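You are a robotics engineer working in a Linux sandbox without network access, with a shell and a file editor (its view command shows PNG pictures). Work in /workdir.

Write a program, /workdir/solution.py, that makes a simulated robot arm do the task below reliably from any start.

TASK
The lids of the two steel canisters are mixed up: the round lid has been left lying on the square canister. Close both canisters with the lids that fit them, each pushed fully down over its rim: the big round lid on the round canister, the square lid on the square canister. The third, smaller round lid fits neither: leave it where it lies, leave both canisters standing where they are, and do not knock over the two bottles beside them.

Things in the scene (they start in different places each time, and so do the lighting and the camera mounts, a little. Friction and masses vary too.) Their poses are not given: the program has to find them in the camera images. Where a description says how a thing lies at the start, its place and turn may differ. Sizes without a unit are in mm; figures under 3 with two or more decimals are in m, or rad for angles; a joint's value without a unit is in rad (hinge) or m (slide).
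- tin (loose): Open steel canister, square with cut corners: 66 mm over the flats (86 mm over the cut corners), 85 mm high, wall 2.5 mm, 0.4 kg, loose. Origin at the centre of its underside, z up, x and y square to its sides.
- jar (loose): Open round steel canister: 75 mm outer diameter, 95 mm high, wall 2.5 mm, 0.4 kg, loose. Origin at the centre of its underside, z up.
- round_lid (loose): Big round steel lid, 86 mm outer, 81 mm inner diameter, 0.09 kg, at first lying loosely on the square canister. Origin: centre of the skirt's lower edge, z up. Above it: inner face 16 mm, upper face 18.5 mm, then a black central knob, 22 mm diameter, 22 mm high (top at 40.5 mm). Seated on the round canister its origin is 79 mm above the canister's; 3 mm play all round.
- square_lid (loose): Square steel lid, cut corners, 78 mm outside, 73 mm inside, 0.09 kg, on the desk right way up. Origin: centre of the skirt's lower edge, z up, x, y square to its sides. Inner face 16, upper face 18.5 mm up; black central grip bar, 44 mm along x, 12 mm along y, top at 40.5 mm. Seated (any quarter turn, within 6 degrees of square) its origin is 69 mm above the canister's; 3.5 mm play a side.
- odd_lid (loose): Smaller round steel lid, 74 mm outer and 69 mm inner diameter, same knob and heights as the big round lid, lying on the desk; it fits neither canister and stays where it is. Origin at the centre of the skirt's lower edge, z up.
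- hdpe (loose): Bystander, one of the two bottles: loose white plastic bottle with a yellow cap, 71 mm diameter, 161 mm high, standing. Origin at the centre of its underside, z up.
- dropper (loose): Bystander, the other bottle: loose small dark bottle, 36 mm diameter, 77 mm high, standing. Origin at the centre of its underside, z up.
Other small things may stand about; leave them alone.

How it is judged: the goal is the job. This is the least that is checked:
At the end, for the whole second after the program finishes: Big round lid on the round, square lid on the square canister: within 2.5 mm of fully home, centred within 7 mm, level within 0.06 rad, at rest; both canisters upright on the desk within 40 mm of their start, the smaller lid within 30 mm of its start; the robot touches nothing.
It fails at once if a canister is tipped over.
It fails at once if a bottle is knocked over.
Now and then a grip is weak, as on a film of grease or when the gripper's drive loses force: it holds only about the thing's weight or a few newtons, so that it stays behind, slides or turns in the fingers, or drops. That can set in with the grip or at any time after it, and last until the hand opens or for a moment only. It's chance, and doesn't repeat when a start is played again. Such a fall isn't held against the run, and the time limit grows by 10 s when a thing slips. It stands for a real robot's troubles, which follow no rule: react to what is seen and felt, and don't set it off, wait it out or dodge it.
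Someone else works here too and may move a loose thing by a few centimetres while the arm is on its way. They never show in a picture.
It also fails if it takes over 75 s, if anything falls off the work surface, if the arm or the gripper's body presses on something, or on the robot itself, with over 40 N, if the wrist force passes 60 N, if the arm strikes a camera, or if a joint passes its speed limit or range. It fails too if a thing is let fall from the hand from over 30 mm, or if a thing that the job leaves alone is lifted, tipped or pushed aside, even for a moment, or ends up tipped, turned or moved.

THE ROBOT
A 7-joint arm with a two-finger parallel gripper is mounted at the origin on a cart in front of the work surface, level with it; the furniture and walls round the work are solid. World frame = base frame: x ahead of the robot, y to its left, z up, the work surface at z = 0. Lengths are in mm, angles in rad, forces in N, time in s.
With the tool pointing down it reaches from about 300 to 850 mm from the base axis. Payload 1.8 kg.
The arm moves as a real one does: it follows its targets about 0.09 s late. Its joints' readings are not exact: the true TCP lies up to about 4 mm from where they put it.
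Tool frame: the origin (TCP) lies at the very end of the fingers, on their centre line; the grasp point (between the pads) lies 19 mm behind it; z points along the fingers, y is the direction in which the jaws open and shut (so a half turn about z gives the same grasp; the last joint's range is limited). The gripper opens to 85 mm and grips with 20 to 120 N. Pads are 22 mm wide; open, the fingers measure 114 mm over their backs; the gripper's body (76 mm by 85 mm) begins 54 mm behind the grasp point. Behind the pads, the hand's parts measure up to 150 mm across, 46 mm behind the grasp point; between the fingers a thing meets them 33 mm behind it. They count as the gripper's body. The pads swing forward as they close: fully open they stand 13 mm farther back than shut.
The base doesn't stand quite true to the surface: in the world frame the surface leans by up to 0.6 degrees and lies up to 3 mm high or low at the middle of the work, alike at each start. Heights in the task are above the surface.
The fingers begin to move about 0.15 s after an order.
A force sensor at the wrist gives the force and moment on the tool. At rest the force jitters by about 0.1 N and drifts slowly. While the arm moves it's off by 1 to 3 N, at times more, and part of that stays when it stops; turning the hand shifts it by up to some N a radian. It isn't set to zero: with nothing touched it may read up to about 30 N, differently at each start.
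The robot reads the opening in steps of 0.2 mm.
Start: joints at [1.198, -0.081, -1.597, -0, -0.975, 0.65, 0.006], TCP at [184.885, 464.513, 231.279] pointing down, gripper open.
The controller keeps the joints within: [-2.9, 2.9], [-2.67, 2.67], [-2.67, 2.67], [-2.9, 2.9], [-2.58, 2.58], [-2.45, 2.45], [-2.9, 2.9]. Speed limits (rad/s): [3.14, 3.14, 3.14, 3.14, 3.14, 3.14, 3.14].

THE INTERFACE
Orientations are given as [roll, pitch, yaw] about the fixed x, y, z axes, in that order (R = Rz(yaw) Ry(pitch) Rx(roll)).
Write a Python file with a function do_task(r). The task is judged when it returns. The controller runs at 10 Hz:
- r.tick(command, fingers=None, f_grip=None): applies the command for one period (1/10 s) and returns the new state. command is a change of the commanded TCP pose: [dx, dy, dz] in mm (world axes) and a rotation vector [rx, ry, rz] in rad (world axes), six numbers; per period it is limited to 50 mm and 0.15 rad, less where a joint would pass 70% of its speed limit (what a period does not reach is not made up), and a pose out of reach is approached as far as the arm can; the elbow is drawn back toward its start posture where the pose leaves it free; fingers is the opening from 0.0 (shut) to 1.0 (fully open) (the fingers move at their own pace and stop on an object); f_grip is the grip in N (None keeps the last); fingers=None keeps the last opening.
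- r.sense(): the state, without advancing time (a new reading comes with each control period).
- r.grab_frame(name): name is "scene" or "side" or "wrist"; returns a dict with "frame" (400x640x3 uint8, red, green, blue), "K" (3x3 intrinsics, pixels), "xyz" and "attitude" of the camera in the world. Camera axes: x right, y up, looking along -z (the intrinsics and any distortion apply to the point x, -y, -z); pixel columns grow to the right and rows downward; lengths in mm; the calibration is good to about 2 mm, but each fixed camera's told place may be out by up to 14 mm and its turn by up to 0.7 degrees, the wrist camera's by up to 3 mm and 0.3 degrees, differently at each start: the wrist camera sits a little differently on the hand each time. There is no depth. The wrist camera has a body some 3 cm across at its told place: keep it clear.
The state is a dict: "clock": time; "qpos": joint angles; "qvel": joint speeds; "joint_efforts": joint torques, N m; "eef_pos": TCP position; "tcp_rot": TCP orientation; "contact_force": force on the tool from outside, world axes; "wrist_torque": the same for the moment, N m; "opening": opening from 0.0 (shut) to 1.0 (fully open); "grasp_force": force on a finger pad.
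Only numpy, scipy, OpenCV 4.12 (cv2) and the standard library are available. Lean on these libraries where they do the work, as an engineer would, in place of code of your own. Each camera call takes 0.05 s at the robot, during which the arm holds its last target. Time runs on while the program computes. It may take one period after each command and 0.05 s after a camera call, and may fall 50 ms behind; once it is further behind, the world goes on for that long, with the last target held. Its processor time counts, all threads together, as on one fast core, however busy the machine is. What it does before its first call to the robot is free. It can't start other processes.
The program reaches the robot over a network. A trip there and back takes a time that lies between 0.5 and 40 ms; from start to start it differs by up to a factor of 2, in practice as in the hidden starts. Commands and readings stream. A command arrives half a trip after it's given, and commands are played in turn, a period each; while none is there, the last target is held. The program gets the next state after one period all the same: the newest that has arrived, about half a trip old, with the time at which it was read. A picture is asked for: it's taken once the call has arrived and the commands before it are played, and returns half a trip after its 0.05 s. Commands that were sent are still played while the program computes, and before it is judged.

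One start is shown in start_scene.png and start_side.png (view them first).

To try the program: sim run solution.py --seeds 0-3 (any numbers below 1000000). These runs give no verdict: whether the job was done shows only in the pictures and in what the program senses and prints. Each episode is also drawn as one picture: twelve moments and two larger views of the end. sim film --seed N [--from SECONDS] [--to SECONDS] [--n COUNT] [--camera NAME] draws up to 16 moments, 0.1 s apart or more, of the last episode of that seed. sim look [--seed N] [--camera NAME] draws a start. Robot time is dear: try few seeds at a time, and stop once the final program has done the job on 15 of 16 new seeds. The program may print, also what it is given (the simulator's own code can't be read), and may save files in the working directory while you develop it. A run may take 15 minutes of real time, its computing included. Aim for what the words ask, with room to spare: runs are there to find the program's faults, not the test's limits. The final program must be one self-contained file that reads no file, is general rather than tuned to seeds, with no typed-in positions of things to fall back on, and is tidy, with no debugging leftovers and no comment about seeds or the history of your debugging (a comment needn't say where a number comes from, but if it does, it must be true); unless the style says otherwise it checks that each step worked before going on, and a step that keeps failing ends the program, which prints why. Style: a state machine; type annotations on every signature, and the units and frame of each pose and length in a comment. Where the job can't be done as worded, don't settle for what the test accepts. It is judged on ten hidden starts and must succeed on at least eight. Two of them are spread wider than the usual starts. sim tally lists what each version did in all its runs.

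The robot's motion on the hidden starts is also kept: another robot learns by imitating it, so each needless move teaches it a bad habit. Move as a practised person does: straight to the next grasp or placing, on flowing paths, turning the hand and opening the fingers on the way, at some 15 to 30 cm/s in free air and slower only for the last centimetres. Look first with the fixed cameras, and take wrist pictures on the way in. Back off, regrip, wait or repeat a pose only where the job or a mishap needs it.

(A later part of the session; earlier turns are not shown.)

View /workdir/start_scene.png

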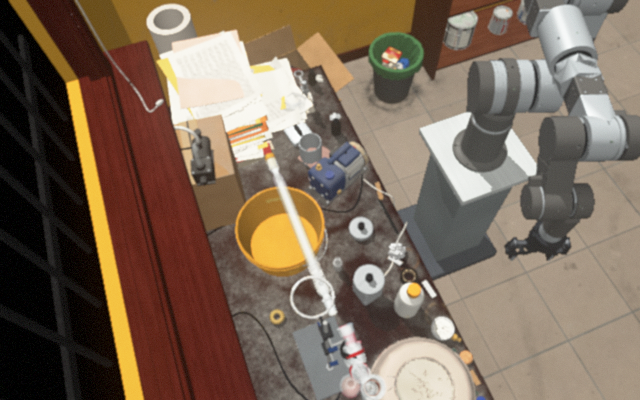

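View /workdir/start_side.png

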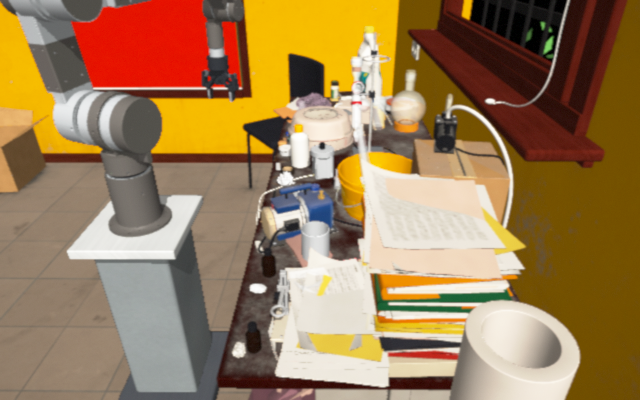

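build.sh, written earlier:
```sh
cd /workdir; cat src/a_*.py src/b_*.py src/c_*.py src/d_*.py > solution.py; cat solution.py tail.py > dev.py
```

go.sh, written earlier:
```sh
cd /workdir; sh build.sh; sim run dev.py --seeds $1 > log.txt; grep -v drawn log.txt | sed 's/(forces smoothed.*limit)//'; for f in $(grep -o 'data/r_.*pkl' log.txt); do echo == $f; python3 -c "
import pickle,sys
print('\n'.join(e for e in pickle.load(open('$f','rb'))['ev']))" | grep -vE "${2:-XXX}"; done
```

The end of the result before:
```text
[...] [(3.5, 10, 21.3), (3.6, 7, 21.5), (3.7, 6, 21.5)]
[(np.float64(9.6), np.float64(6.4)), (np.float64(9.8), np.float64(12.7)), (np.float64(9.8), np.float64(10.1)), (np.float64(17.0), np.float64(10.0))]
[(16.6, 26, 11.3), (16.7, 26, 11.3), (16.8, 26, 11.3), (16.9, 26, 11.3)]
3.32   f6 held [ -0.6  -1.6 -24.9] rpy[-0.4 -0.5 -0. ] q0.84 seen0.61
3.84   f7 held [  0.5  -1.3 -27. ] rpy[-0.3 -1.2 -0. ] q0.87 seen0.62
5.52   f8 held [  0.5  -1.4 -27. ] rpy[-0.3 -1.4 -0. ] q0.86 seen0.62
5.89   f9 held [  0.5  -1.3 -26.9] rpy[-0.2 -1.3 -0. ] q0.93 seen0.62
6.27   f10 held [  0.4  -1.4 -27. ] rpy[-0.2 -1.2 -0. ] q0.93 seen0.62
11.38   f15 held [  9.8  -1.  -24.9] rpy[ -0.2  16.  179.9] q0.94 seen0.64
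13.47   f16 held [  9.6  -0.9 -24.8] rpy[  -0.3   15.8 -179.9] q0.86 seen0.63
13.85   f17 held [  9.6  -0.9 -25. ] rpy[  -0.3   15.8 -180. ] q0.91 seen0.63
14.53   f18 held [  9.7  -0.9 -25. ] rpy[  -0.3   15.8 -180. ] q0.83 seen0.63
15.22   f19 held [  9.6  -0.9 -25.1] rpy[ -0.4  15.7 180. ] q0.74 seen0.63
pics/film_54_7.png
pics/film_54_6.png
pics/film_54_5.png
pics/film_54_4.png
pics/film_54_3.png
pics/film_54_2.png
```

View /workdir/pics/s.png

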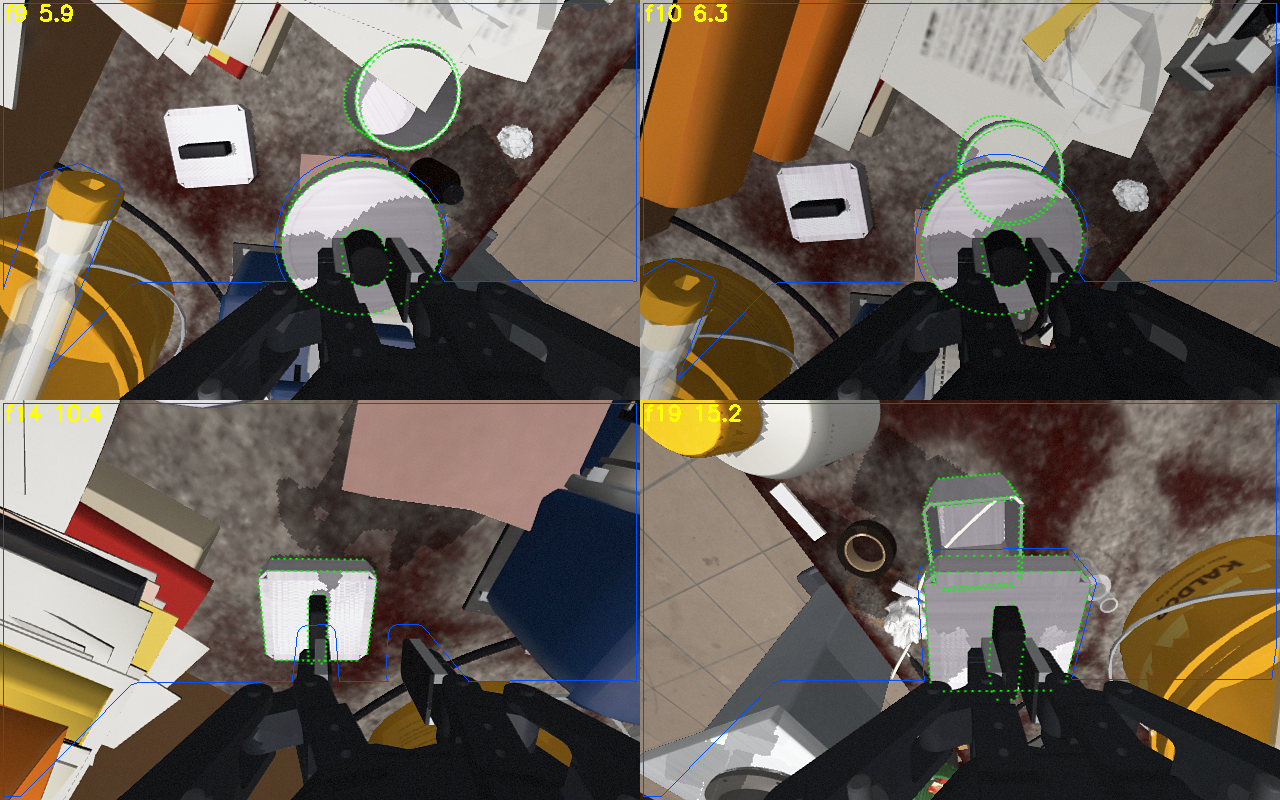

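```bash
cd /workdir; export OPENBLAS_NUM_THREADS=1; python3 - <<'E'
from ed import *
sub(B,[('''    expected = np.where(light * edge.polarity[:, None] > 0.5 * np.abs(blue), 0.15, 1.0)
    agreement = (2 * across - total) / (total + FAINT_EDGE ** 2)
    return np.sqrt(across) * expected, np.minimum(agreement, agreement * expected)
''','''    reversed_ = light * edge.polarity[:, None] > 0.5 * np.abs(blue)
    # Steel may stand against something brighter, but the inside of a rim or a knob is never so.
    credit = np.where(reversed_, np.where(edge.polarity > 0, 0.6, 0.15)[:, None], 1.0)
    agreement = (2 * across - total) / (total + FAINT_EDGE ** 2)
    return np.sqrt(across) * np.where(reversed_, 0.15, 1.0), np.minimum(agreement, agreement * credit)
''')])
sub(C,[("[0.0, 150.0, 5.0, 45.0]","[0.0, 220.0, 5.0, 45.0]"),("elite[2, [1, 6]] = 70.0, 100.0      # well behind the camera","elite[2, [1, 3, 6]] = 60, 0.15, 170     # well behind the camera"),("= 0.0              # straight on","= 0                    # straight on")])
sub(D,[('''        if new is None:
            return False
''','''        if new is None:
            return thing.seen_from is not None and judge(view, shape, old.pose)[0] > STILL_THERE
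'''),("SEARCH_REACH = 70.0","STILL_THERE = 0.35      # quality that shows a thing has not moved, though too low to refine it\nSEARCH_REACH = 70.0"),
('''    def correct_scene(''','''    def read_tin_turn(self, scene: View) -> None:
        """Take the square canister's turn from the scene camera, now that it is uncovered."""
        tin = self.things[TIN]
        area = around(tin.pose[:2, 3] - self.scene_shift, 35.0)
        fits = [fit(scene, TIN, pose, loose_prior(TIN, pose, 1.0, 0.005), (2.5, 1.5))
                for pose in candidates(scene, TIN, area, 0.0, 3)]
        best = max(fits, key=lambda e: e.quality, default=None)
        if best is not None and best.quality > STILL_THERE:
            tin.pose[:3, :3] = level(best.pose)[:3, :3]

    def correct_scene('''),
('''        self.let_go()
        self.unchecked = self.todo.pop(0)
''','''        self.let_go()
        self.unchecked = self.todo.pop(0)
        if self.todo and self.bench.things[TIN].seen_from is None:
            self.bench.read_tin_turn(View(self.arm.robot.grab_frame("scene")))
'''),('''        tin = bench.things[TIN]
        if (target is not TIN and not bench.tin_covered and tin.seen_from is None
                and trace(view, TIN, tin.pose).seen > 0.8):
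            bench.track(view, tcp, TIN)
''','')])
sub('tail.py',[("_wrap(Bench,'track'","_wrap(Bench,'read_tin_turn',lambda s,v,sc:(_say('  tin turn',_p(s.things[TIN].pose))))\n_wrap(Bench,'track'")])
E
sh build.sh; python3 t5.py; python3 t6.py | cut -c1-110 | sed -n '4,16p'; sh go.sh 100-107 'held|track.*True|->'
```

```text
    0 square canister c12 0 top 176 0 [ 646.5 -149.1   63.7    3.1   -0.4    0.6] [ 806. -424.    0.  270.    0.] [  0.   50.3 -82.   19. ]
    3 square canister c2 2 top 259 1 [ 582.4 -148.4  106.3    3.1    0.    -1.1] [496. -72.   0.  98.   0.] [-43.   -0.   14.5  10. ]
    5 square lid c5 3 top 154 56 [ 679.3 -158.7   54.1    3.1    0.4   -2.8] [ 806. -424.    0.  270.    0.] [  0.  -49.1 -82.   19. ]
    5 square canister c3 1 top 248 4 [ 627.9 -161.2  171.3    3.1    0.4   -2.8] [688. 120. 162. 162.   0.] [-28.9  -0.   33.7  10. ]
    7 square canister c1 2 top 303 4 [ 626.7 -159.8  179.9    3.1   -0.3    0.4] [688. 120. 162. 162.   0.] [33.9 -0.  29.1 10. ]
    10 square canister c6 0 top 255 1 [ 621.7 -158.3  102.6    3.1   -0.3    0.4] [ 526.2 -187.9    0.    85.     4. ] [-48.3  -0.    3.6  10. ]
10.606884306713265
3 [ 491. -237.] 0.81 q0.53 s0.67 m0.04 [ 491. -237.] | 0.41 q0.31 s0.48 m0.10 [444. -47.] | 0.36 q0.40 s0.38 m
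4 [565. 338.] 0.95 q0.70 s0.65 m0.05 [565. 338.] | 0.33 q0.42 s0.38 m0.19 [741. 270.] | 0.18 q0.28 s0.56 m0.25
5 [ 563. -275.] 0.49 q0.26 s0.56 m0.03 [ 563. -275.] | 0.42 q0.49 s0.31 m0.15 [527. 169.] | 0.39 q0.42 s0.37 m
6 [566. 434.] 0.98 q0.71 s0.66 m0.04 [566. 434.] | 0.39 q0.42 s0.40 m0.15 [728. 296.] | 0.26 q0.42 s0.26 m0.19
7 [ 534. -200.] 0.73 q0.54 s0.63 m0.08 [ 534. -200.] | 0.33 q0.39 s0.39 m0.17 [724. 278.] | 0.23 q0.30 s0.35 m
8 [ 536. -170.] 0.67 q0.48 s0.57 m0.07 [ 536. -170.] | 0.44 q0.55 s0.30 m0.17 [569. 180.] | 0.36 q0.48 s0.32 m
9 [ 451. -267.] 0.83 q0.56 s0.69 m0.05 [ 451. -267.] | 0.49 q0.50 s0.44 m0.15 [731. 281.] | 0.33 q0.34 s0.44 m
10 [561. 327.] 0.92 q0.65 s0.64 m0.03 [561. 327.] | 0.37 q0.41 s0.38 m0.15 [734. 290.] | 0.24 q0.38 s0.53 m0.2
11 [ 545. -199.] 0.59 q0.40 s0.62 m0.08 [ 545. -199.] | 0.35 q0.47 s0.39 m0.21 [756. 281.] | 0.17 q0.24 s0.52 
12 [580. 293.] 0.90 q0.65 s0.54 m0.01 [580. 293.] | -0.07 q0.35 s0.59 m0.48 [543. 374.] | -0.10 q0.25 s0.57 m0
13 [530. 294.] 0.88 q0.57 s0.68 m0.02 [530. 294.] | 0.35 q0.43 s0.37 m0.18 [739. 289.] | 0.28 q0.29 s0.58 m0.2
14 [641. 308.] 0.55 q0.47 s0.52 m0.12 [641. 308.] | 0.37 q0.48 s0.36 m0.19 [745. 306.] | 0.19 q0.25 s0.32 m0.1
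15 [ 476. -200.] 0.78 q0.54 s0.65 m0.05 [ 476. -200.] | 0.46 q0.50 s0.38 m0.15 [736. 295.] | 0.28 q0.43 s0.28 
seed 100: ran (18.2 s, 0.33 s of it while the program computed)
  peaks : {'wrist_N': 17.07, 'joint_speed': 0.21}
  printed:
    8.6 s: the round lid was not seen home.
    Both canisters are closed.
    /workdir/data/r_227875595.pkl
seed 101: ran (20.94 s, 0.15 s of it while the program computed)
  peaks : {'wrist_N': 11.54, 'joint_speed': 0.52}
  printed:
    Both canisters are closed.
    /workdir/data/r_227875534.pkl
seed 102: ran (17.88 s, 0.28 s of it while the program computed)
  peaks : {'wrist_N': 18.38, 'joint_speed': 0.41}; upsets: ['square_lid was moved 26 mm at 5.7 s']
  printed:
    Both canisters are closed.
    /workdir/data/r_227875622.pkl
seed 103: ran (19.59 s, 0.22 s of it while the program computed)
  peaks : {'wrist_N': 11.91, 'joint_speed': 0.31}; upsets: ['square_lid was moved 18 mm at 6.2 s']
  printed:
    Both canisters are closed.
    /workdir/data/r_227875792.pkl
seed 104: ran (17.61 s, 0.12 s of it while the program computed)
  peaks : {'wrist_N': 13.69, 'joint_speed': 0.22}
  printed:
    Both canisters are closed.
    /workdir/data/r_227934271.pkl
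seed 105: ran (18.79 s, 0.21 s of it while the program computed)
  peaks : {'wrist_N': 13.58, 'joint_speed': 0.37}; upsets: ['square_lid was moved 29 mm at 7.8 s']
  printed:
    Both canisters are closed.
    /workdir/data/r_227941680.pkl
seed 106: ran (18.61 s, 0.21 s of it while the program computed)
  peaks : {'wrist_N': 16.14, 'joint_speed': 0.27}
  printed:
    Both canisters are closed.
    /workdir/data/r_227949217.pkl
seed 107: ran (16.73 s, 0.3 s of it while the program computed)
  peaks : {'wrist_N': 19.04, 'joint_speed': 0.19}
  printed:
    Both canisters are closed.
    /workdir/data/r_227957524.pkl
8 run
== data/r_227875595.pkl
0.00 plan round lid [520.43 322.39 108.51   3.14   0.     0.  ] w21 skew 0.0 room 25 len 415 T 2.1 top 231 minclear 25
3.31 plan round canister [ 509.04 -219.12  129.54    3.16    0.01   -0.78] w20 skew 0.0 room 25 len 638 T 2.9 top 218 minclear 21
8.04   tin turn [525.2 322.9   0. ] rpy[0.  0.  6.2]
8.04 plan square lid [524.71 170.4   23.54   3.14   0.    -0.45] w44 skew 0.0 room 21 len 507 T 2.4 top 179 minclear 23
8.62   f11 home round lid False [ 510.8 -217.8   82.1] rpy[ -0.3   2.1 -45. ] rel [-0.3  1.1  6.6] q0.77 seen0.84
8.62 MISHAP the round lid was not seen home
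9.61   f12 search round lid ('[ 510.6 -218.9   77.8] rpy[0.5 0.9 0. ]', 0.91, 1.0)
9.61   f12 home round lid True [ 510.6 -218.9   77.8] rpy[0.5 0.9 0. ] rel [-0.5 -0.   2.4] q0.91 seen1.00
9.61 plan square lid [524.71 170.4   23.54   3.14   0.    -0.45] w44 skew 0.0 room 21 len 453 T 2.3 top 201 minclear 22
12.69 plan square canister [525.82 322.97 119.33   3.14   0.     0.11] w42 skew 0.0 room 22 len 255 T 1.6 top 158 minclear 22
16.82   f19 home square lid True [524.9 326.2  64.7] rpy[-0.3  0.3 97.7] rel [ 1.1 -0.8 -2.9] q0.88 seen0.95
== data/r_227875534.pkl
0.00 plan round lid [ 508.81 -289.92  108.5     3.14    0.     -0.  ] w21 skew 0.0 room 14 len 872 T 3.7 top 236 minclear 25
4.88 plan round canister [502.19 410.08 126.     3.16  -0.01   0.78] w20 skew 0.0 room 21 len 815 T 3.6 top 229 minclear 12
10.06   tin turn [ 497.2 -296.     0. ] rpy[ 0.   0.  31.1]
10.06 plan square lid [ 657.98 -157.85   26.77    3.14   -0.3     0.83] w44 skew 0.0 room -1 len 777 T 3.4 top 236 minclear 2
10.66   f11 home round lid True [507.2 409.6  76.6] rpy[-0.4 -0.1 44.9] rel [1.5 0.3 2.4] q0.93 seen0.85
14.24 plan square canister [ 499.36 -296.55  119.06    3.14   -0.31   -1.03] w42 skew 0.0 room 25 len 324 T 2.4 top 162 minclear 7
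19.53   f17 home square lid True [ 501.  -294.5   64.9] rpy[ 0.2 -0.  31.3] rel [ 1.8  1.1 -4.3] q0.87 seen0.91
== data/r_227875622.pkl
0.00 plan round lid [584.91 328.05 108.55   3.14   0.     1.18] w22 skew 0.0 room 25 len 472 T 2.3 top 231 minclear 25
3.55 plan round canister [ 552.54 -219.68  127.28    3.16   -0.     -0.92] w20 skew 0.0 room 20 len 629 T 2.9 top 211 minclear 19
5.23 plan round canister [ 550.7  -234.89  125.12    3.16   -0.     -0.92] w20 skew 0.0 room 22 len 235 T 1.4 top 210 minclear 23
8.36   tin turn [593.4 320.2   0. ] rpy[ 0.   0.  48.2]
8.36 plan square lid [ 642.87 -149.8    25.38    3.14    0.17   -2.21] w44 skew 0.0 room 10 len 255 T 1.9 top 150 minclear 11
8.94   f12 home round lid True [ 546.9 -236.3   75.4] rpy[   0.1   -0.2 -120.1] rel [ 0.3 -0.7  0.8] q0.93 seen0.83
9.12 plan square lid [ 612.99 -154.94   20.06    3.14    0.17   -2.22] w44 skew 0.0 room 13 len 155 T 1.2 top 149 minclear 19
11.06 plan square canister [592.57 320.19 117.48   3.14   0.17  -0.73] w43 skew 0.0 room 18 len 700 T 3.2 top 238 minclear 6
16.50   f19 home square lid True [595.2 314.9  62.2] rpy[   0.9    0.2 -131.8] rel [ 1.2 -0.8 -0.6] q0.87 seen0.96
== data/r_227875792.pkl
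0.00 plan round lid [ 456.42 -246.87  108.53    3.14    0.      0.  ] w21 skew 0.0 room 25 len 813 T 3.5 top 235 minclear 25
4.75 plan round canister [535.76 408.92 125.94   3.16   0.     0.78] w20 skew 0.0 room 25 len 745 T 3.3 top 224 minclear 12
9.82   tin turn [ 453.9 -239.3    0. ] rpy[ 0.  0. 63.]
9.82 plan square lid [515.67 109.39  23.54   3.14   0.    -0.65] w12 skew 0.0 room 18 len 409 T 2.2 top 167 minclear 13
10.43   f11 home round lid True [538.5 404.8  75. ] rpy[-0.3  1.  44.8] rel [1.  0.3 2.1] q0.95 seen0.87
10.82 plan square lid [518.68  89.85  20.88   3.14   0.    -0.68] w12 skew 0.0 room 15 len 248 T 1.4 top 163 minclear 25
13.00 plan square canister [ 455.19 -237.96  115.34    3.14    0.01   -0.47] w11 skew 0.0 room 25 len 539 T 2.6 top 217 minclear 25
18.18   f20 home square lid True [ 455.  -239.4   64.7] rpy[  0.4  -1.1 152.1] rel [-0.3 -1.4 -2.5] q0.88 seen0.83
== data/r_227934271.pkl
0.00 plan round lid [586.22 394.37 108.53   3.14   0.     0.78] w22 skew 0.0 room 21 len 466 T 2.3 top 236 minclear 24
3.36 plan round canister [ 436.75 -236.64  126.27    3.16    0.     -0.53] w20 skew 0.0 room 25 len 727 T 3.3 top 205 minclear 19
8.23   tin turn [589.8 392.5   0. ] rpy[ 0.   0.  71.1]
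8.23 plan square lid [503.95  65.98  23.52   3.14   0.     0.15] w12 skew 0.0 room 11 len 445 T 2.2 top 196 minclear 14
8.93   f11 home round lid True [ 436.6 -228.2   78.6] rpy[  0.2  -0.5 -75.5] rel [ 1.  -0.4  1.6] q0.87 seen0.92
11.31 plan square canister [589.89 392.37 115.05   3.14   0.     1.24] w11 skew 0.0 room 18 len 418 T 2.2 top 157 minclear 20
16.20   f18 home square lid True [594.8 393.7  65.3] rpy[-0.6  0.5 76.5] rel [ 3.5  1.7 -1.1] q0.79 seen0.84
== data/r_227941680.pkl
0.00 plan round lid [583.22 378.31 108.54   3.14   0.     1.18] w22 skew 0.0 room 25 len 464 T 2.3 top 238 minclear 22
1.43 plan round lid [596.87 387.63 107.4    3.14   0.     1.18] w22 skew 0.0 room 13 len 235 T 1.3 top 220 minclear 14
3.56 plan round canister [ 463.57 -268.32  124.54    3.16    0.     -0.39] w20 skew 0.0 room 25 len 753 T 3.3 top 202 minclear 18
8.59   tin turn [596.8 384.5   0. ] rpy[0. 0. 3.]
8.59 plan square lid [ 621.17 -183.22   26.76    3.14   -0.3     0.21] w12 skew 0.0 room 20 len 285 T 1.6 top 155 minclear 12
8.88   f12 home round lid True [ 455.4 -268.3   78.3] rpy[  0.3   0.1 -89.8] rel [ 0.  -0.1  1.6] q0.81 seen0.68
9.06 plan square lid [ 632.62 -165.37   25.09    3.14   -0.3     0.28] w12 skew 0.0 room 6 len 247 T 1.4 top 154 minclear 25
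11.18 plan square canister [592.99 386.06 117.92   3.14  -0.3    1.62] w11 skew 0.0 room 14 len 728 T 3.3 top 200 minclear 18
17.40   f21 home square lid True [598.  385.8  64.7] rpy[-0.4  0.1 93.5] rel [ 1.7  0.9 -1.1] q0.98 seen0.81
== data/r_227949217.pkl
0.00 plan round lid [ 430.67 -239.72  108.55    3.14    0.      0.  ] w21 skew 0.0 room 25 len 798 T 3.5 top 235 minclear 25
4.53 plan round canister [593.59 320.53 126.07   3.15   0.01   0.79] w20 skew 0.0 room 20 len 666 T 3.0 top 218 minclear 17
9.37   tin turn [ 427.4 -233.7    0. ] rpy[ 0.   0.  78.7]
9.37 plan square lid [ 559.48 -225.33   23.5     3.14    0.      1.36] w12 skew 0.0 room 25 len 667 T 3.0 top 201 minclear 14
9.95   f11 home round lid True [596.3 312.9  77. ] rpy[-0.7  1.2 45.4] rel [1.  0.2 1.3] q0.96 seen0.93
13.01 plan square canister [ 425.93 -233.14  115.37    3.14    0.      1.38] w11 skew 0.0 room 25 len 247 T 1.5 top 156 minclear 20
17.21   f16 home square lid True [ 428.4 -234.7   66.8] rpy[-0.3  2.7 80.7] rel [ 1.1 -0.7 -0.9] q0.96 seen0.82
== data/r_227957524.pkl
0.00 plan round lid [543.68 267.14 108.51   3.14   0.     0.  ] w21 skew 0.0 room 25 len 461 T 2.3 top 231 minclear 25
3.42 plan round canister [ 511.71 -233.57  126.54    3.15    0.01   -0.79] w20 skew 0.0 room 25 len 589 T 2.8 top 208 minclear 21
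7.80   tin turn [537.1 272.    0. ] rpy[ 0.   0.  15.5]
7.80 plan square lid [516.91  84.63  23.53   3.14   0.     0.04] w12 skew 0.0 room 19 len 462 T 2.3 top 193 minclear 14
8.48   f11 home round lid True [ 508.5 -237.3   77. ] rpy[  0.1  -0.3 -45.1] rel [ 1.7 -0.7  2. ] q0.95 seen0.96
10.91 plan square canister [537.05 273.27 115.26   3.14   0.     0.27] w11 skew 0.0 room 25 len 286 T 1.7 top 149 minclear 25
15.33   f19 home square lid True [541.1 268.9  63. ] rpy[-0.5 -0.5 15.2] rel [ 1.9 -2.4 -1.2] q0.96 seen0.84
```

```bash
cd /workdir; python3 - <<'E'
import cv2,glob,numpy as np
ims=[cv2.imread(sorted(glob.glob('pics/film_*_%d.png'%s))[-1])[675:] for s in range(100,108)]
ims=[np.hstack([i[100:400,150:500],cv2.resize(i[130:330,780:1000],(330,300),interpolation=cv2.INTER_CUBIC)]) for i in ims]
cv2.imwrite('pics/s.png',np.vstack([np.hstack(ims[i:i+2]) for i in range(0,8,2)]))
E
python3 show.py data/r_227875534.pkl | tail -14; cp pics/s.png pics/s2.png;  python3 - <<'E'
import cv2,glob,numpy as np
ims=[cv2.imread(sorted(glob.glob('/workdir/pics/film_*_%d.png'%s))[-1])[675:] for s in range(100,108)]
ims=[np.hstack([i[100:400,150:500],cv2.resize(i[130:330,780:1000],(330,300),interpolation=cv2.INTER_CUBIC)]) for i in ims]
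cv2.imwrite('/workdir/pics/s.png',np.vstack([np.hstack(ims[i:i+2]) for i in range(0,8,2)]))
E
```

View /workdir/pics/s.png

```text
13.35   f13 track square lid True [ 655.  -157.1   -1.3] rpy[  0.1   0.1 137.4] q0.99 seen0.74 sd [0.2 0.2 0.8] tcp [ 643. -155.   76.]
13.84 REACH -> GRASP tcp [ 654.2 -160.9   38.9] err [-1.2 -4.2  8.7] open 68.0
14.24   f14 held [ -9.7  -1.5 -25.3] rpy[17.6 -0.1 89.9] q1.00 seen0.49
14.24 GRASP -> CARRY tcp [ 658.2 -156.5   26.9] err [ 1.8 -1.   1.5] open 42.3
14.24 plan square canister [ 499.36 -296.55  119.06    3.14   -0.31   -1.03] w42 skew 0.0 room 25 len 324 T 2.4 top 162 minclear 7
15.63   f15 held [ -9.9  -1.7 -25.3] rpy[17.8 -0.1 89.9] q1.00 seen0.47
15.63   f15 track square canister True [ 499.4 -296.9    0.4] rpy[-0.1  0.1 30.6] q0.56 seen0.53 sd [0.5 1.  1. ] tcp [ 540. -195.  125.]
16.13   f16 held [-10.1  -1.9 -25.7] rpy[17.9 -0.1 89.9] q0.88 seen0.47
16.13   f16 track square canister True [ 499.2 -295.6    0.2] rpy[-0.2  0.1 30.6] q0.59 seen0.61 sd [0.4 0.7 1. ] tcp [ 504. -232.  148.]
17.03 CARRY -> SEAT tcp [ 502.2 -295.3  127.7] err [0.5 0.8 6. ] open 43.0
18.43 SEAT -> RELEASE tcp [ 502.7 -296.2   87.8] err [ 0.9 -0.2  3.1] open 43.2
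18.73 RELEASE -> WITHDRAW tcp [ 501.4 -297.    85.9] err [-0.4 -1.  -2.6] open 55.9
19.53   f17 home square lid True [ 501.  -294.5   64.9] rpy[ 0.2 -0.  31.3] rel [ 1.8  1.1 -4.3] q0.87 seen0.91
19.53 WITHDRAW -> DONE tcp [ 491.7 -277.8  157.1] err [ 1.6 -1.7 -2.7] open 56.3
```

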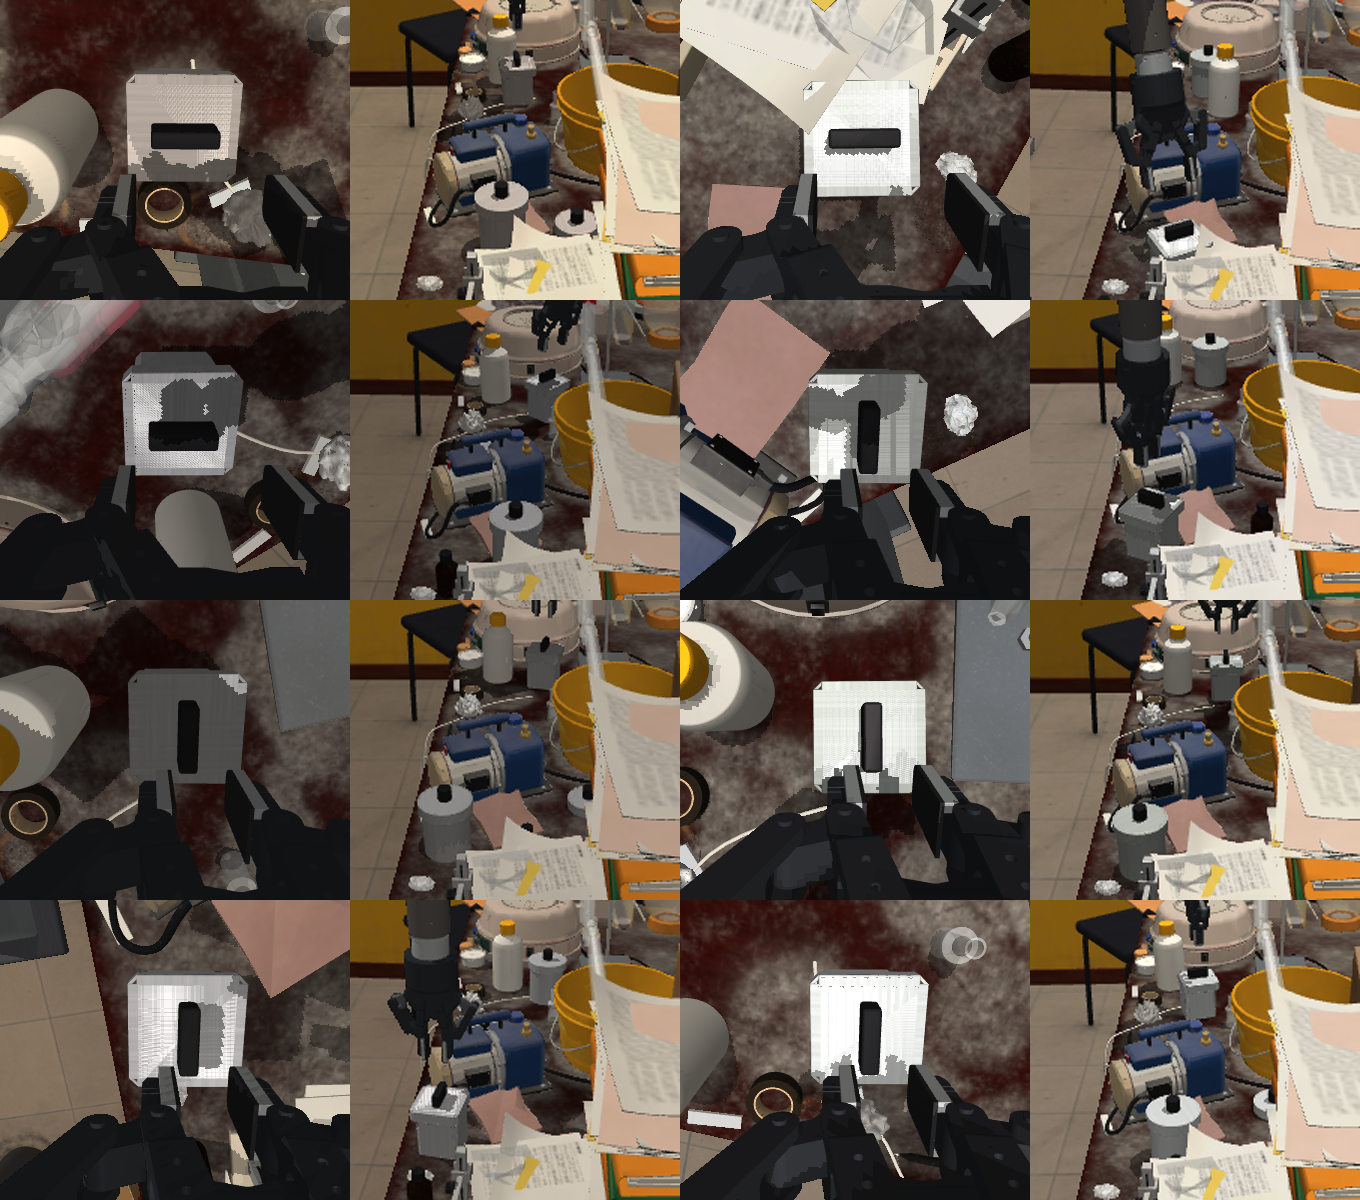

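```bash
cd /workdir; python3 - <<'E'
from ed import *
sub(D,[("abs(proud) < 6 and","abs(proud) < 8.5 and"),
('''    """A step went wrong; the job goes on by finding this thing again."""

    def __init__(self, shape: Shape, what: str) -> None:
        super().__init__(f"the {shape.name} {what}")
        self.shape = shape''','''    """A step went wrong with this thing; the job resumes in the given state."""

    def __init__(self, shape: Shape, what: str, resume: State = State.FIND) -> None:
        super().__init__(f"the {shape.name} {what}")
        self.shape, self.resume = shape, resume'''),("mishap.shape, State.FIND","mishap.shape, mishap.resume"),
('''        self.width = arm.opening
        self.exit''','''        if arm.state["grasp_force"] < GRIP_FORCE / 4:
            self.let_go()
            raise Mishap(self.lid, "was gripped too weakly", State.GRASP)
        self.width = arm.opening
        self.exit''')])
sub('tail.py',[("def _m(s,a,b): _mi(s,a,b)","def _m(s,*a): _mi(s,*a)")])
E
cat > inj.py <<'E'

# ---- fault injection
FAULTS=@@
_S={'n':0,'carry':0,'open':0}
_c=Job.carry
def _carry(s):
    k=(s.lid.name.split()[0]); _S['n']=0; _S['f']=FAULTS.pop(k,None); _S['w']=s.width
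    return _c(s)
Job.carry=_carry
_tk=_R.tick
def _tick(s,c,fingers=None,f_grip=None):
    f=_S.get('f'); _S['n']+=1
    if isinstance(f,int) and f<=_S['n']<f+2: fingers=(_S['w']+6)/85
    return _tk(s,c,fingers,f_grip)
_R.tick=_tick
_g=Job.goal
def _goal(s,t,o,y):
    h=_g(s,t,o,y)
    if _S.get('f')=='aim' and not t.grip: h[0]+=7
    return h
Job.goal=_goal
E
cat > goi.sh <<'E'
cd /workdir; sh build.sh; (cat dev.py; sed "s/@@/$2/" inj.py) > devi.py; sim run devi.py --seeds $1 > log.txt; grep -v drawn log.txt | sed 's/(forces smoothed.*limit)//'; for f in $(grep -o 'data/r_.*pkl' log.txt); do echo == $f; python3 -c "
import pickle,sys
print('\n'.join(e for e in pickle.load(open('$f','rb'))['ev']))" | grep -vE "${3:-XXX}"; done
E
sh goi.sh 4-5 "{'round':1,'square':'aim'}" 'held|track.*True'; sh goi.sh 6-7 "{'round':'aim','square':1}" 'held|track.*True';  sh goi.sh 2-3 "{'round':9,'square':14}" 'held|track.*True'
```

```text
seed 4: ran (26.59 s, 0.25 s of it while the program computed)
  peaks : {'wrist_N': 15.68, 'joint_speed': 0.62}
  printed:
    4.5 s: the round lid slipped out of the hand.
    18.7 s: the square canister did not take the lid.
    Both canisters are closed.
    /workdir/data/r_228103480.pkl
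seed 5: ran (27.5 s, 0.15 s of it while the program computed)
  peaks : {'wrist_N': 21.72, 'joint_speed': 0.45}
  printed:
    5.8 s: the round lid slipped out of the hand.
    20.0 s: the square canister did not take the lid.
    20.2 s: the square canister was not reached without a bump.
    Both canisters are closed.
    /workdir/data/r_228103041.pkl
2 run
== data/r_228103480.pkl
0.00 plan round lid [563.69 390.66 108.53   3.14   0.     1.18] w22 skew 0.0 room 25 len 434 T 2.2 top 231 minclear 21
1.27 plan round lid [578.35 393.33 105.45   3.14   0.     1.18] w22 skew 0.0 room 25 len 241 T 1.4 top 206 minclear 25
3.06 REACH -> GRASP tcp [580.2 391.4 116. ] err [1.3 1.3 9.2] open 45.7
3.46 GRASP -> CARRY tcp [579.5 390.7 104.1] err [0.6 0.6 0.9] open 20.2
3.46 plan round canister [ 549.04 -197.31  126.64    3.16   -0.01   -0.14] w20 skew 0.0 room 23 len 690 T 3.1 top 203 minclear 18
4.45 MISHAP the round lid slipped out of the hand
5.15   f8 search round lid ('[576.8 389.6  79.9] rpy[ 0.3 -0.9 -0. ]', 0.98, 1.0)
5.15   f8 home round lid False [576.8 389.6  79.9] rpy[ 0.3 -0.9 -0. ] rel [ 28.3 587.3   0.9] q0.98 seen1.00
5.15 FIND -> REACH tcp [560.5 318.6 201.3] err [-0.8  1.9 -2.2] open 34.2
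5.15 plan round lid [576.84 389.56 103.43   3.14   0.     0.79] w22 skew 0.0 room 25 len 136 T 1.1 top 204 minclear 25
6.66 REACH -> GRASP tcp [579.3 390.5 119.2] err [ 1.7  0.7 10.7] open 45.7
7.06 GRASP -> CARRY tcp [578.1 390.3 103.9] err [0.6 0.5 0.8] open 20.2
7.06 plan round canister [ 549.23 -197.87  126.36    3.16    0.     -0.79] w20 skew 0.0 room 18 len 674 T 3.1 top 207 minclear 20
10.53 CARRY -> SEAT tcp [ 542.2 -202.4  131.8] err [0.5 0.4 7.1] open 20.2
11.43 SEAT -> RELEASE tcp [ 542.4 -202.9  100.1] err [ 0.7 -0.2  4.2] open 20.2
11.73   tin turn [579.  390.1   0. ] rpy[ 0.   0.  71.4]
11.73 RELEASE -> REACH tcp [ 540.4 -202.4   96.8] err [-1.3  0.4 -4. ] open 33.6
11.73 plan square lid [ 653.22 -169.99   27.98    3.14   -0.42   -0.87] w12 skew 0.3 room -1 len 352 T 1.9 top 203 minclear 1
12.53   f16 home round lid True [ 541.7 -203.9   74.7] rpy[ -1.1  -0.1 -90.3] rel [ 0.8 -1.2  1.2] q0.90 seen0.90
14.11 REACH -> GRASP tcp [ 644.7 -169.3   32. ] err [-4.4  2.4  4. ] open 35.9
14.51 GRASP -> CARRY tcp [ 650.6 -173.1   24.7] err [ 0.3 -0.1  0.5] open 10.8
14.51 plan square canister [586.33 393.06 119.69   3.14  -0.42   1.25] w11 skew 0.0 room 25 len 748 T 3.3 top 213 minclear 6
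18.20 CARRY -> SEAT tcp [589.2 392.2 122. ] err [ 0.6 -0.6  5.9] open 10.8
18.70 MISHAP the square canister did not take the lid
20.60 FIND -> CARRY tcp [500.9 283.2 289.8] err [ 0.9  3.2 -0.2] open 10.8
20.60 plan square canister [582.29 392.47 114.4    3.14  -0.42   1.24] w11 skew 0.0 room 25 len 241 T 1.7 top 290 minclear 25
22.78 CARRY -> SEAT tcp [583.4 392.4 123.7] err [ 1.  -0.9  7.2] open 10.8
24.08 SEAT -> RELEASE tcp [584.1 394.4  90.2] err [1.7 1.1 5.2] open 10.8
24.38 RELEASE -> WITHDRAW tcp [582.3 394.4  87.5] err [-0.1  1.2 -3.3] open 24.2
25.18   f27 home square lid True [583.7 391.1  61.9] rpy[   0.5    0.1 -109.2] rel [ 1.8  0.9 -1.4] q0.98 seen0.78
25.18 WITHDRAW -> DONE tcp [573.6 366.2 156.4] err [ 1.   1.8 -3. ] open 24.8
== data/r_228103041.pkl
0.00 plan round lid [ 462.99 -303.66  108.52    3.14    0.     -0.  ] w21 skew 0.0 room 25 len 868 T 3.7 top 236 minclear 25
4.40 REACH -> GRASP tcp [ 461.4 -293.9  116.7] err [ 1.1 -0.2  7.8] open 45.3
4.80 GRASP -> CARRY tcp [ 461.2 -294.   106.8] err [ 0.8 -0.3  0.8] open 20.2
4.80 plan round canister [563.81 350.26 126.31   3.16  -0.     0.79] w20 skew 0.0 room 25 len 732 T 3.3 top 214 minclear 23
5.80 MISHAP the round lid slipped out of the hand
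6.80   f7 search round lid ('[ 460.1 -294.    82.4] rpy[-1.6  1.1 -0. ]', 0.97, 1.0)
6.80   f7 home round lid False [ 460.1 -294.    82.4] rpy[-1.6  1.1 -0. ] rel [-104.2 -643.     3.5] q0.97 seen1.00
6.80 FIND -> REACH tcp [ 439.5 -291.8  203.6] err [-0.7  2.6  0.1] open 34.2
6.80 plan round lid [ 460.07 -294.04  105.95    3.14    0.     -0.  ] w21 skew 0.0 room 25 len 101 T 0.9 top 204 minclear 25
8.07 REACH -> GRASP tcp [ 460.  -294.   113.9] err [-0.2 -0.1  5.6] open 45.3
8.47 GRASP -> CARRY tcp [ 460.7 -294.6  106.2] err [ 0.5 -0.6  0.6] open 20.2
8.47 plan round canister [563.48 349.79 125.85   3.16  -0.01   0.79] w20 skew 0.0 room 25 len 725 T 3.3 top 204 minclear 19
12.15 CARRY -> SEAT tcp [565.7 344.2 131.3] err [1.1 0.8 8.1] open 20.2
13.25 SEAT -> RELEASE tcp [564.8 343.4  98.6] err [0.2 0.  3.7] open 20.2
13.55   tin turn [ 460.4 -293.7    0. ] rpy[0.  0.  1.7]
13.55 RELEASE -> REACH tcp [563.8 343.1  95.7] err [-0.7 -0.3 -3.6] open 33.6
13.55 plan square lid [530.76 142.72  23.51   3.14   0.     0.52] w12 skew 0.0 room 25 len 311 T 1.7 top 153 minclear 12
14.14   f14 home round lid True [566.2 342.4  74.6] rpy[-0.7  1.1 45.1] rel [ 0.9 -0.1  1.8] q0.97 seen0.92
15.73 REACH -> GRASP tcp [532.  142.3  26.1] err [-0.2  0.2  5.5] open 35.9
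16.13 GRASP -> CARRY tcp [533.4 142.4  18.7] err [1.2 0.3 0.7] open 10.9
16.13 plan square canister [ 468.89 -294.17  115.5     3.14   -0.     -1.53] w11 skew 0.0 room 22 len 616 T 2.9 top 233 minclear 20
19.41 CARRY -> SEAT tcp [ 469.4 -297.7  126. ] err [ 1.9 -1.4  8.8] open 10.9
20.01 MISHAP the square canister did not take the lid
20.21 MISHAP the square canister was not reached without a bump
21.41 FIND -> CARRY tcp [ 437.  -235.5  182.2] err [ 0.8 -1.1  0.4] open 10.9
21.41 plan square canister [ 459.37 -293.39  113.9     3.14    0.      0.05] w11 skew 0.0 room 25 len 131 T 1.8 top 184 minclear 20
23.58 CARRY -> SEAT tcp [ 459.6 -291.6  122.6] err [-1.6  1.9  6. ] open 10.9
24.98 SEAT -> RELEASE tcp [ 462.2 -294.1   88.8] err [ 0.9 -0.6  5.2] open 10.9
25.28 RELEASE -> WITHDRAW tcp [ 462.2 -294.1   87.5] err [ 0.9 -0.6 -2. ] open 24.4
26.08   f25 home square lid True [ 460.5 -296.2   64.4] rpy[-0.5 -0.2  1.8] rel [-0.3 -1.2 -1.6] q0.88 seen0.81
26.08 WITHDRAW -> DONE tcp [ 462.4 -294.2  161.3] err [ 1.  -0.6 -3.2] open 25.0
seed 6: ran (25.09 s, 0.3 s of it while the program computed)
  peaks : {'wrist_N': 18.54, 'joint_speed': 0.39}
  printed:
    7.5 s: the round canister did not take the lid.
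    7.7 s: the round canister was not reached without a bump.
    15.5 s: the square lid slipped out of the hand.
    Both canisters are closed.
    /workdir/data/r_228204086.pkl
seed 7: ran (27.22 s, 0.44 s of it while the program computed)
  peaks : {'wrist_N': 14.73, 'joint_speed': 0.29}
  printed:
    9.6 s: the round canister did not take the lid.
    9.8 s: the round canister was not reached without a bump.
    17.5 s: the square lid slipped out of the hand.
    Both canisters are closed.
    /workdir/data/r_228204263.pkl
2 run
== data/r_228204086.pkl
0.00 plan round lid [542.88 312.87 108.51   3.14   0.     0.  ] w21 skew 0.0 room 25 len 441 T 2.2 top 231 minclear 25
2.96 REACH -> GRASP tcp [533.1 309.4 115.4] err [0.3 0.6 5.4] open 45.3
3.36 GRASP -> CARRY tcp [533.5 309.4 108.8] err [0.7 0.5 0.9] open 19.8
3.36 plan round canister [ 562.6  -275.91  126.91    3.15    0.01   -1.3 ] w20 skew 0.0 room 25 len 670 T 3.1 top 207 minclear 25
6.86 CARRY -> SEAT tcp [ 557.5 -284.   141. ] err [ 2.7 -1.4  9. ] open 19.6
7.46 MISHAP the round canister did not take the lid
7.66 MISHAP the round canister was not reached without a bump
8.86 FIND -> CARRY tcp [ 511.2 -224.5  196. ] err [ 1.1 -1.4  0.8] open 19.6
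8.86 plan round canister [ 547.82 -282.59  127.96    3.14    0.08   -1.04] w20 skew 0.0 room 18 len 107 T 1.0 top 195 minclear 25
10.03 CARRY -> SEAT tcp [ 546.7 -281.3  139.4] err [-0.5  1.1  6.8] open 19.6
11.03 SEAT -> RELEASE tcp [ 547.5 -282.6  106.6] err [ 0.3 -0.2  3.5] open 19.6
11.32   tin turn [532.8 308.8   0. ] rpy[ 0.   0.  68.8]
11.32 RELEASE -> REACH tcp [ 546.2 -281.8  104.1] err [-0.9  0.7 -3.2] open 33.6
11.32 plan square lid [ 680.97 -156.13   26.77    3.14    0.3    -2.55] w12 skew 0.0 room -1 len 325 T 2.4 top 158 minclear -0
12.01   f13 home round lid True [ 547.5 -284.2   80.5] rpy[ -0.1  -0.7 -59.6] rel [ 1.3 -0.4  2. ] q0.85 seen1.00
14.24 REACH -> GRASP tcp [ 669.7 -157.7   35. ] err [-2.4 -0.4  4.4] open 35.9
14.64 GRASP -> CARRY tcp [ 673.7 -156.9   27.8] err [ 0.6 -0.2  0.5] open 10.6
14.64 plan square canister [534.83 310.78 118.95   3.14   0.28  -1.94] w11 skew 0.0 room 25 len 675 T 3.1 top 230 minclear 5
15.53 MISHAP the square lid slipped out of the hand
16.43   f18 search square lid ('[ 672.4 -156.8    0.1] rpy[-0.9 -0.6 34.6]', 0.97, 0.91)
16.43   f18 home square lid False [ 672.4 -156.8    0.1] rpy[-0.9 -0.6 34.6] rel [ 139.6 -465.6  -68.9] q0.97 seen0.91
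16.43 FIND -> REACH tcp [ 605.3 -140.   164.6] err [-0.3  0.5 -3.9] open 24.6
16.43 plan square lid [ 674.14 -155.61   26.81    3.14    0.3    -2.54] w12 skew 0.0 room 5 len 162 T 1.2 top 168 minclear 5
18.06 REACH -> GRASP tcp [ 669.9 -159.3   32.1] err [-2.5 -3.2  3.2] open 35.9
18.46 GRASP -> CARRY tcp [ 673.6 -156.4   27.5] err [ 0.8 -0.7  0.6] open 10.6
18.46 plan square canister [535.17 310.76 118.56   3.13   0.28  -1.94] w11 skew 0.0 room 25 len 679 T 3.1 top 234 minclear 5
21.71 CARRY -> SEAT tcp [532.6 309.8 127.1] err [ 0.5 -1.   6. ] open 10.6
22.61 SEAT -> RELEASE tcp [532.2 310.9  94. ] err [0.1 0.1 2.3] open 10.6
22.91 RELEASE -> WITHDRAW tcp [532.2 310.8  92.4] err [ 0.1 -0.  -2.4] open 24.4
23.71   f23 home square lid True [532.3 309.1  66.4] rpy[-0.8 -0.2 71.1] rel [ 2.3  0.4 -0.9] q0.88 seen0.86
23.71 WITHDRAW -> DONE tcp [527.5 292.6 164.9] err [ 1.   1.4 -2. ] open 24.6
== data/r_228204263.pkl
0.00 plan round lid [ 404.38 -280.87  108.53    3.14    0.      0.  ] w21 skew 0.0 room 25 len 829 T 3.6 top 236 minclear 25
2.81 plan round lid [ 420.58 -299.08  108.32    3.14    0.      0.  ] w21 skew 0.0 room 25 len 247 T 1.4 top 206 minclear 25
4.54 REACH -> GRASP tcp [ 420.  -299.9  121.9] err [ 1.9 -0.8  9.3] open 45.3
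4.94 GRASP -> CARRY tcp [ 418.8 -299.4  108.8] err [ 0.7 -0.3  0.8] open 20.0
4.94 plan round canister [589.43 415.77 126.1    3.16   0.     0.79] w20 skew 0.0 room 24 len 859 T 3.7 top 225 minclear 9
9.07 CARRY -> SEAT tcp [588.2 419.2 130.5] err [ 0.3 -0.2  5.8] open 20.0
9.57 MISHAP the round canister did not take the lid
9.78 MISHAP the round canister was not reached without a bump
11.07 FIND -> CARRY tcp [549.5 364.4 240.7] err [ 1.1  1.9 -0.2] open 20.0
11.07 plan round canister [580.69 419.75 121.81   3.16   0.01   1.05] w20 skew 0.0 room 25 len 144 T 1.2 top 241 minclear 16
12.53 CARRY -> SEAT tcp [581.7 420.  132.5] err [0.5 0.4 7.1] open 20.0
13.43 SEAT -> RELEASE tcp [581.8 420.2 100.9] err [0.6 0.5 4. ] open 20.0
13.72   tin turn [ 418.1 -299.1    0. ] rpy[ 0.   0.  70.2]
13.72 RELEASE -> REACH tcp [580.6 419.4  97.6] err [-0.6 -0.3 -4. ] open 33.6
13.72 plan square lid [501.14 162.5   23.54   3.14   0.     0.8 ] w12 skew 0.0 room 25 len 407 T 2.1 top 191 minclear 14
14.41   f15 home round lid True [582.1 419.8  77.1] rpy[-0.4  0.2 60.2] rel [1.2 0.2 2.5] q0.93 seen1.00
16.07 REACH -> GRASP tcp [499.9 164.8  30.5] err [-0.3 -1.6  6.2] open 35.9
16.48 GRASP -> CARRY tcp [501.6 166.   20.7] err [ 1.3 -0.4  0.6] open 10.8
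16.48 plan square canister [ 417.42 -298.67  115.66    3.14   -0.     -0.34] w11 skew 0.0 room 25 len 650 T 3.0 top 205 minclear 25
17.46 MISHAP the square lid slipped out of the hand
18.56   f18 search square lid ('[500.3 167.4  -4.1] rpy[-1.   0.8 44.9]', 0.98, 1.0)
18.56   f18 home square lid False [500.3 167.4  -4.1] rpy[-1.   0.8 44.9] rel [ 82.3 466.5 -73.1] q0.98 seen1.00
18.56 FIND -> REACH tcp [481.3 144.9 115.7] err [-3.7 -2.8 -2.8] open 24.8
18.56 plan square lid [500.35 167.38  19.44   3.14   0.     0.78] w12 skew 0.0 room 25 len 104 T 0.9 top 118 minclear 25
19.89 REACH -> GRASP tcp [500.8 167.5  28.8] err [0.3 0.  5.9] open 35.9
20.29 GRASP -> CARRY tcp [501.6 167.7  20.3] err [1.2 0.3 0.7] open 10.8
20.29 plan square canister [ 417.86 -299.2   115.73    3.16   -0.01   -0.35] w11 skew 0.0 room 25 len 647 T 3.0 top 204 minclear 22
23.62 CARRY -> SEAT tcp [ 421.5 -301.   128.1] err [ 2.1 -1.2  9.3] open 10.8
24.72 SEAT -> RELEASE tcp [ 419.6 -299.8   90.8] err [ 0.2 -0.   3. ] open 10.8
25.02 RELEASE -> WITHDRAW tcp [ 418.8 -299.2   88.6] err [-0.6  0.5 -3. ] open 24.4
25.82   f24 home square lid True [ 420.4 -301.    66.4] rpy[ -0.4  -0.8 -23.5] rel [ 0.8 -1.4 -1.3] q0.95 seen0.82
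25.82 WITHDRAW -> DONE tcp [ 419.6 -301.1  163.7] err [ 1.1 -0.4 -2.8] open 24.8
seed 2: ran (29.34 s, 0.52 s of it while the program computed)
  peaks : {'wrist_N': 10.23, 'joint_speed': 0.51}; upsets: ['square_lid was moved 19 mm at 12.2 s']
  printed:
    5.9 s: the round lid slipped out of the hand.
    19.2 s: the square lid slipped out of the hand.
    21.9 s: the square lid was not seen on the way in.
    Giving up: the square lid is nowhere to be seen right way up.
    /workdir/data/r_228307256.pkl
seed 3: ran (17.97 s, 0.4 s of it while the program computed)
  peaks : {'wrist_N': 5.61, 'joint_speed': 0.26}; upsets: ['square_lid was moved 25 mm at 2.3 s']
  printed:
    6.6 s: the round lid slipped out of the hand.
    10.2 s: the round lid was not seen on the way in.
    Giving up: the round lid is nowhere to be seen right way up.
    /workdir/data/r_228306501.pkl
2 run
== data/r_228307256.pkl
0.00 plan round lid [606.53 350.64 108.51   3.14   0.     1.18] w22 skew 0.0 room 11 len 486 T 2.4 top 231 minclear 25
1.45 plan round lid [613.41 328.12 107.51   3.14   0.    -0.39] w22 skew 0.0 room 21 len 233 T 1.9 top 206 minclear 20
3.73 REACH -> GRASP tcp [612.1 329.3 122.9] err [ 1.5  1.  10.8] open 45.5
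4.13 GRASP -> CARRY tcp [611.1 328.7 107.2] err [0.6 0.5 0.7] open 20.0
4.13 plan round canister [ 498.7  -260.94  126.48    3.15    0.02   -1.17] w20 skew 0.0 room 25 len 674 T 3.1 top 201 minclear 19
5.92 MISHAP the round lid slipped out of the hand
7.03   f8 search round lid ('[564.9 132.2  -1.6] rpy[2.3 1.9 0. ]', 0.97, 1.0)
7.03   f8 home round lid False [564.9 132.2  -1.6] rpy[2.3 1.9 0. ] rel [ 67.3 392.2 -80.6] q0.97 seen1.00
7.03 FIND -> REACH tcp [550.1 116.5 221.3] err [ 0.7 -0.5  2.8] open 34.0
7.03 plan round lid [566.49 131.53  24.61   3.14  -0.25  -0.39] w22 skew 0.0 room 25 len 197 T 1.3 top 218 minclear 25
8.81 REACH -> GRASP tcp [564.3 133.6  32.8] err [-1.5  1.7  5.9] open 45.5
9.21 GRASP -> CARRY tcp [567.1 131.9  24.3] err [0.6 0.3 0.5] open 19.8
9.21 plan round canister [ 499.08 -260.68  127.84    3.12   -0.28   -1.17] w20 skew 0.0 room 25 len 577 T 2.7 top 211 minclear 8
10.70 plan round canister [ 492.35 -276.78  126.37    3.12   -0.28   -1.17] w20 skew 0.0 room 25 len 236 T 1.4 top 207 minclear 20
12.38 CARRY -> SEAT tcp [ 494.8 -276.   138.7] err [ 3.1 -1.3 10.1] open 19.8
13.28 SEAT -> RELEASE tcp [ 491.8 -274.4  105. ] err [0.  0.3 3. ] open 19.8
13.58   tin turn [610.5 328.3   0. ] rpy[ 0.   0.  23.5]
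13.58 RELEASE -> REACH tcp [ 491.3 -274.5  102.7] err [-0.4  0.1 -3. ] open 33.2
13.58 plan square lid [ 589.63 -173.25   25.36    3.14   -0.17   -1.26] w44 skew 0.0 room 23 len 248 T 1.5 top 149 minclear 23
14.18   f17 home round lid True [ 490.9 -271.8   79.1] rpy[ -0.   -0.4 -44.6] rel [0.9 2.  3.4] q0.90 seen0.79
14.38 plan square lid [ 599.85 -188.66   21.68    3.14   -0.17    0.31] w12 skew 0.0 room 21 len 117 T 1.7 top 122 minclear 24
16.56 REACH -> GRASP tcp [ 597.3 -192.3   31.4] err [-1.7  0.4  5.8] open 35.9
16.96 GRASP -> CARRY tcp [ 600.5 -193.7   23.8] err [ 1.1 -1.2  1.2] open 10.8
16.96 plan square canister [611.07 329.87 117.7    3.14  -0.19   0.42] w11 skew 0.0 room 16 len 688 T 3.1 top 209 minclear 16
19.25 MISHAP the square lid slipped out of the hand
20.35   f23 search square lid ('[630.1 260.3 133.7] rpy[ 2.2 -3.1 20.7]', 0.51, 0.58)
20.35   f23 home square lid False [630.1 260.3 133.7] rpy[ 2.2 -3.1 20.7] rel [ 19.5 -67.9  64.7] q0.51 seen0.58
20.35 FIND -> REACH tcp [574.5  61.7 219.9] err [1.5 1.5 1.4] open 24.8
20.35 plan square lid [629.18 259.06 157.19   3.18  -0.05   0.36] w12 skew 0.0 room 25 len 249 T 1.5 top 232 minclear 25
21.43   f25 track square lid False [631.3 261.6 136.8] rpy[ 2.1 -3.1 20.9] q0.51 seen0.60 sd [0.5 1.6 2.2] tcp [602. 160. 233.]
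21.93   f26 track square lid False [631.3 261.6 136.8] rpy[ 2.1 -3.1 20.9] q0.51 seen0.60 sd [0.5 1.6 2.2] tcp [623. 240. 207.]
21.93 MISHAP the square lid was not seen on the way in
22.93   f27 search square lid None
24.30   f28 search square lid None
26.09   f29 search square lid None
27.87   f30 search square lid None
== data/r_228306501.pkl
0.00 plan round lid [ 504.18 -296.98  108.5     3.14    0.     -0.  ] w21 skew 0.0 room 14 len 877 T 3.8 top 236 minclear 25
4.45 REACH -> GRASP tcp [ 498.5 -302.   121.8] err [ 2.3 -0.8  8.8] open 45.3
4.85 GRASP -> CARRY tcp [ 497.  -301.5  109.6] err [ 0.8 -0.3  0.8] open 20.0
4.85 plan round canister [530.11 216.79 126.23   3.15  -0.     0.78] w20 skew 0.0 room 25 len 589 T 2.8 top 202 minclear 14
6.62 MISHAP the round lid slipped out of the hand
7.72   f7 search round lid None
9.07   f8 search round lid ('[660.   18.9 130.1] rpy[1. 1. 0.]', 0.53, 0.48)
9.07   f8 home round lid False [660.   18.9 130.1] rpy[1. 1. 0.] rel [ 129.8 -197.4   51.1] q0.53 seen0.48
9.07 FIND -> REACH tcp [ 500.2 -179.9  289.2] err [ 0.2  0.1 -0.8] open 34.0
9.07 plan round lid [660.    18.87 153.62   3.14   0.     0.  ] w21 skew 0.0 room 1 len 314 T 1.8 top 290 minclear 16
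9.62   f9 track round lid False [660.   18.9 130.1] rpy[1. 1. 0.] q0.53 seen0.48 sd [2.2 4.9 7.4] tcp [ 517. -158.  287.]
10.19   f10 track round lid False [660.   18.9 130.1] rpy[1. 1. 0.] q0.53 seen0.48 sd [2.2 4.9 7.4] tcp [597. -59. 253.]
10.19 MISHAP the round lid was not seen on the way in
10.97   f11 search round lid None
12.32   f12 search round lid None
14.00   f13 search round lid None
16.58   f14 search round lid None
```

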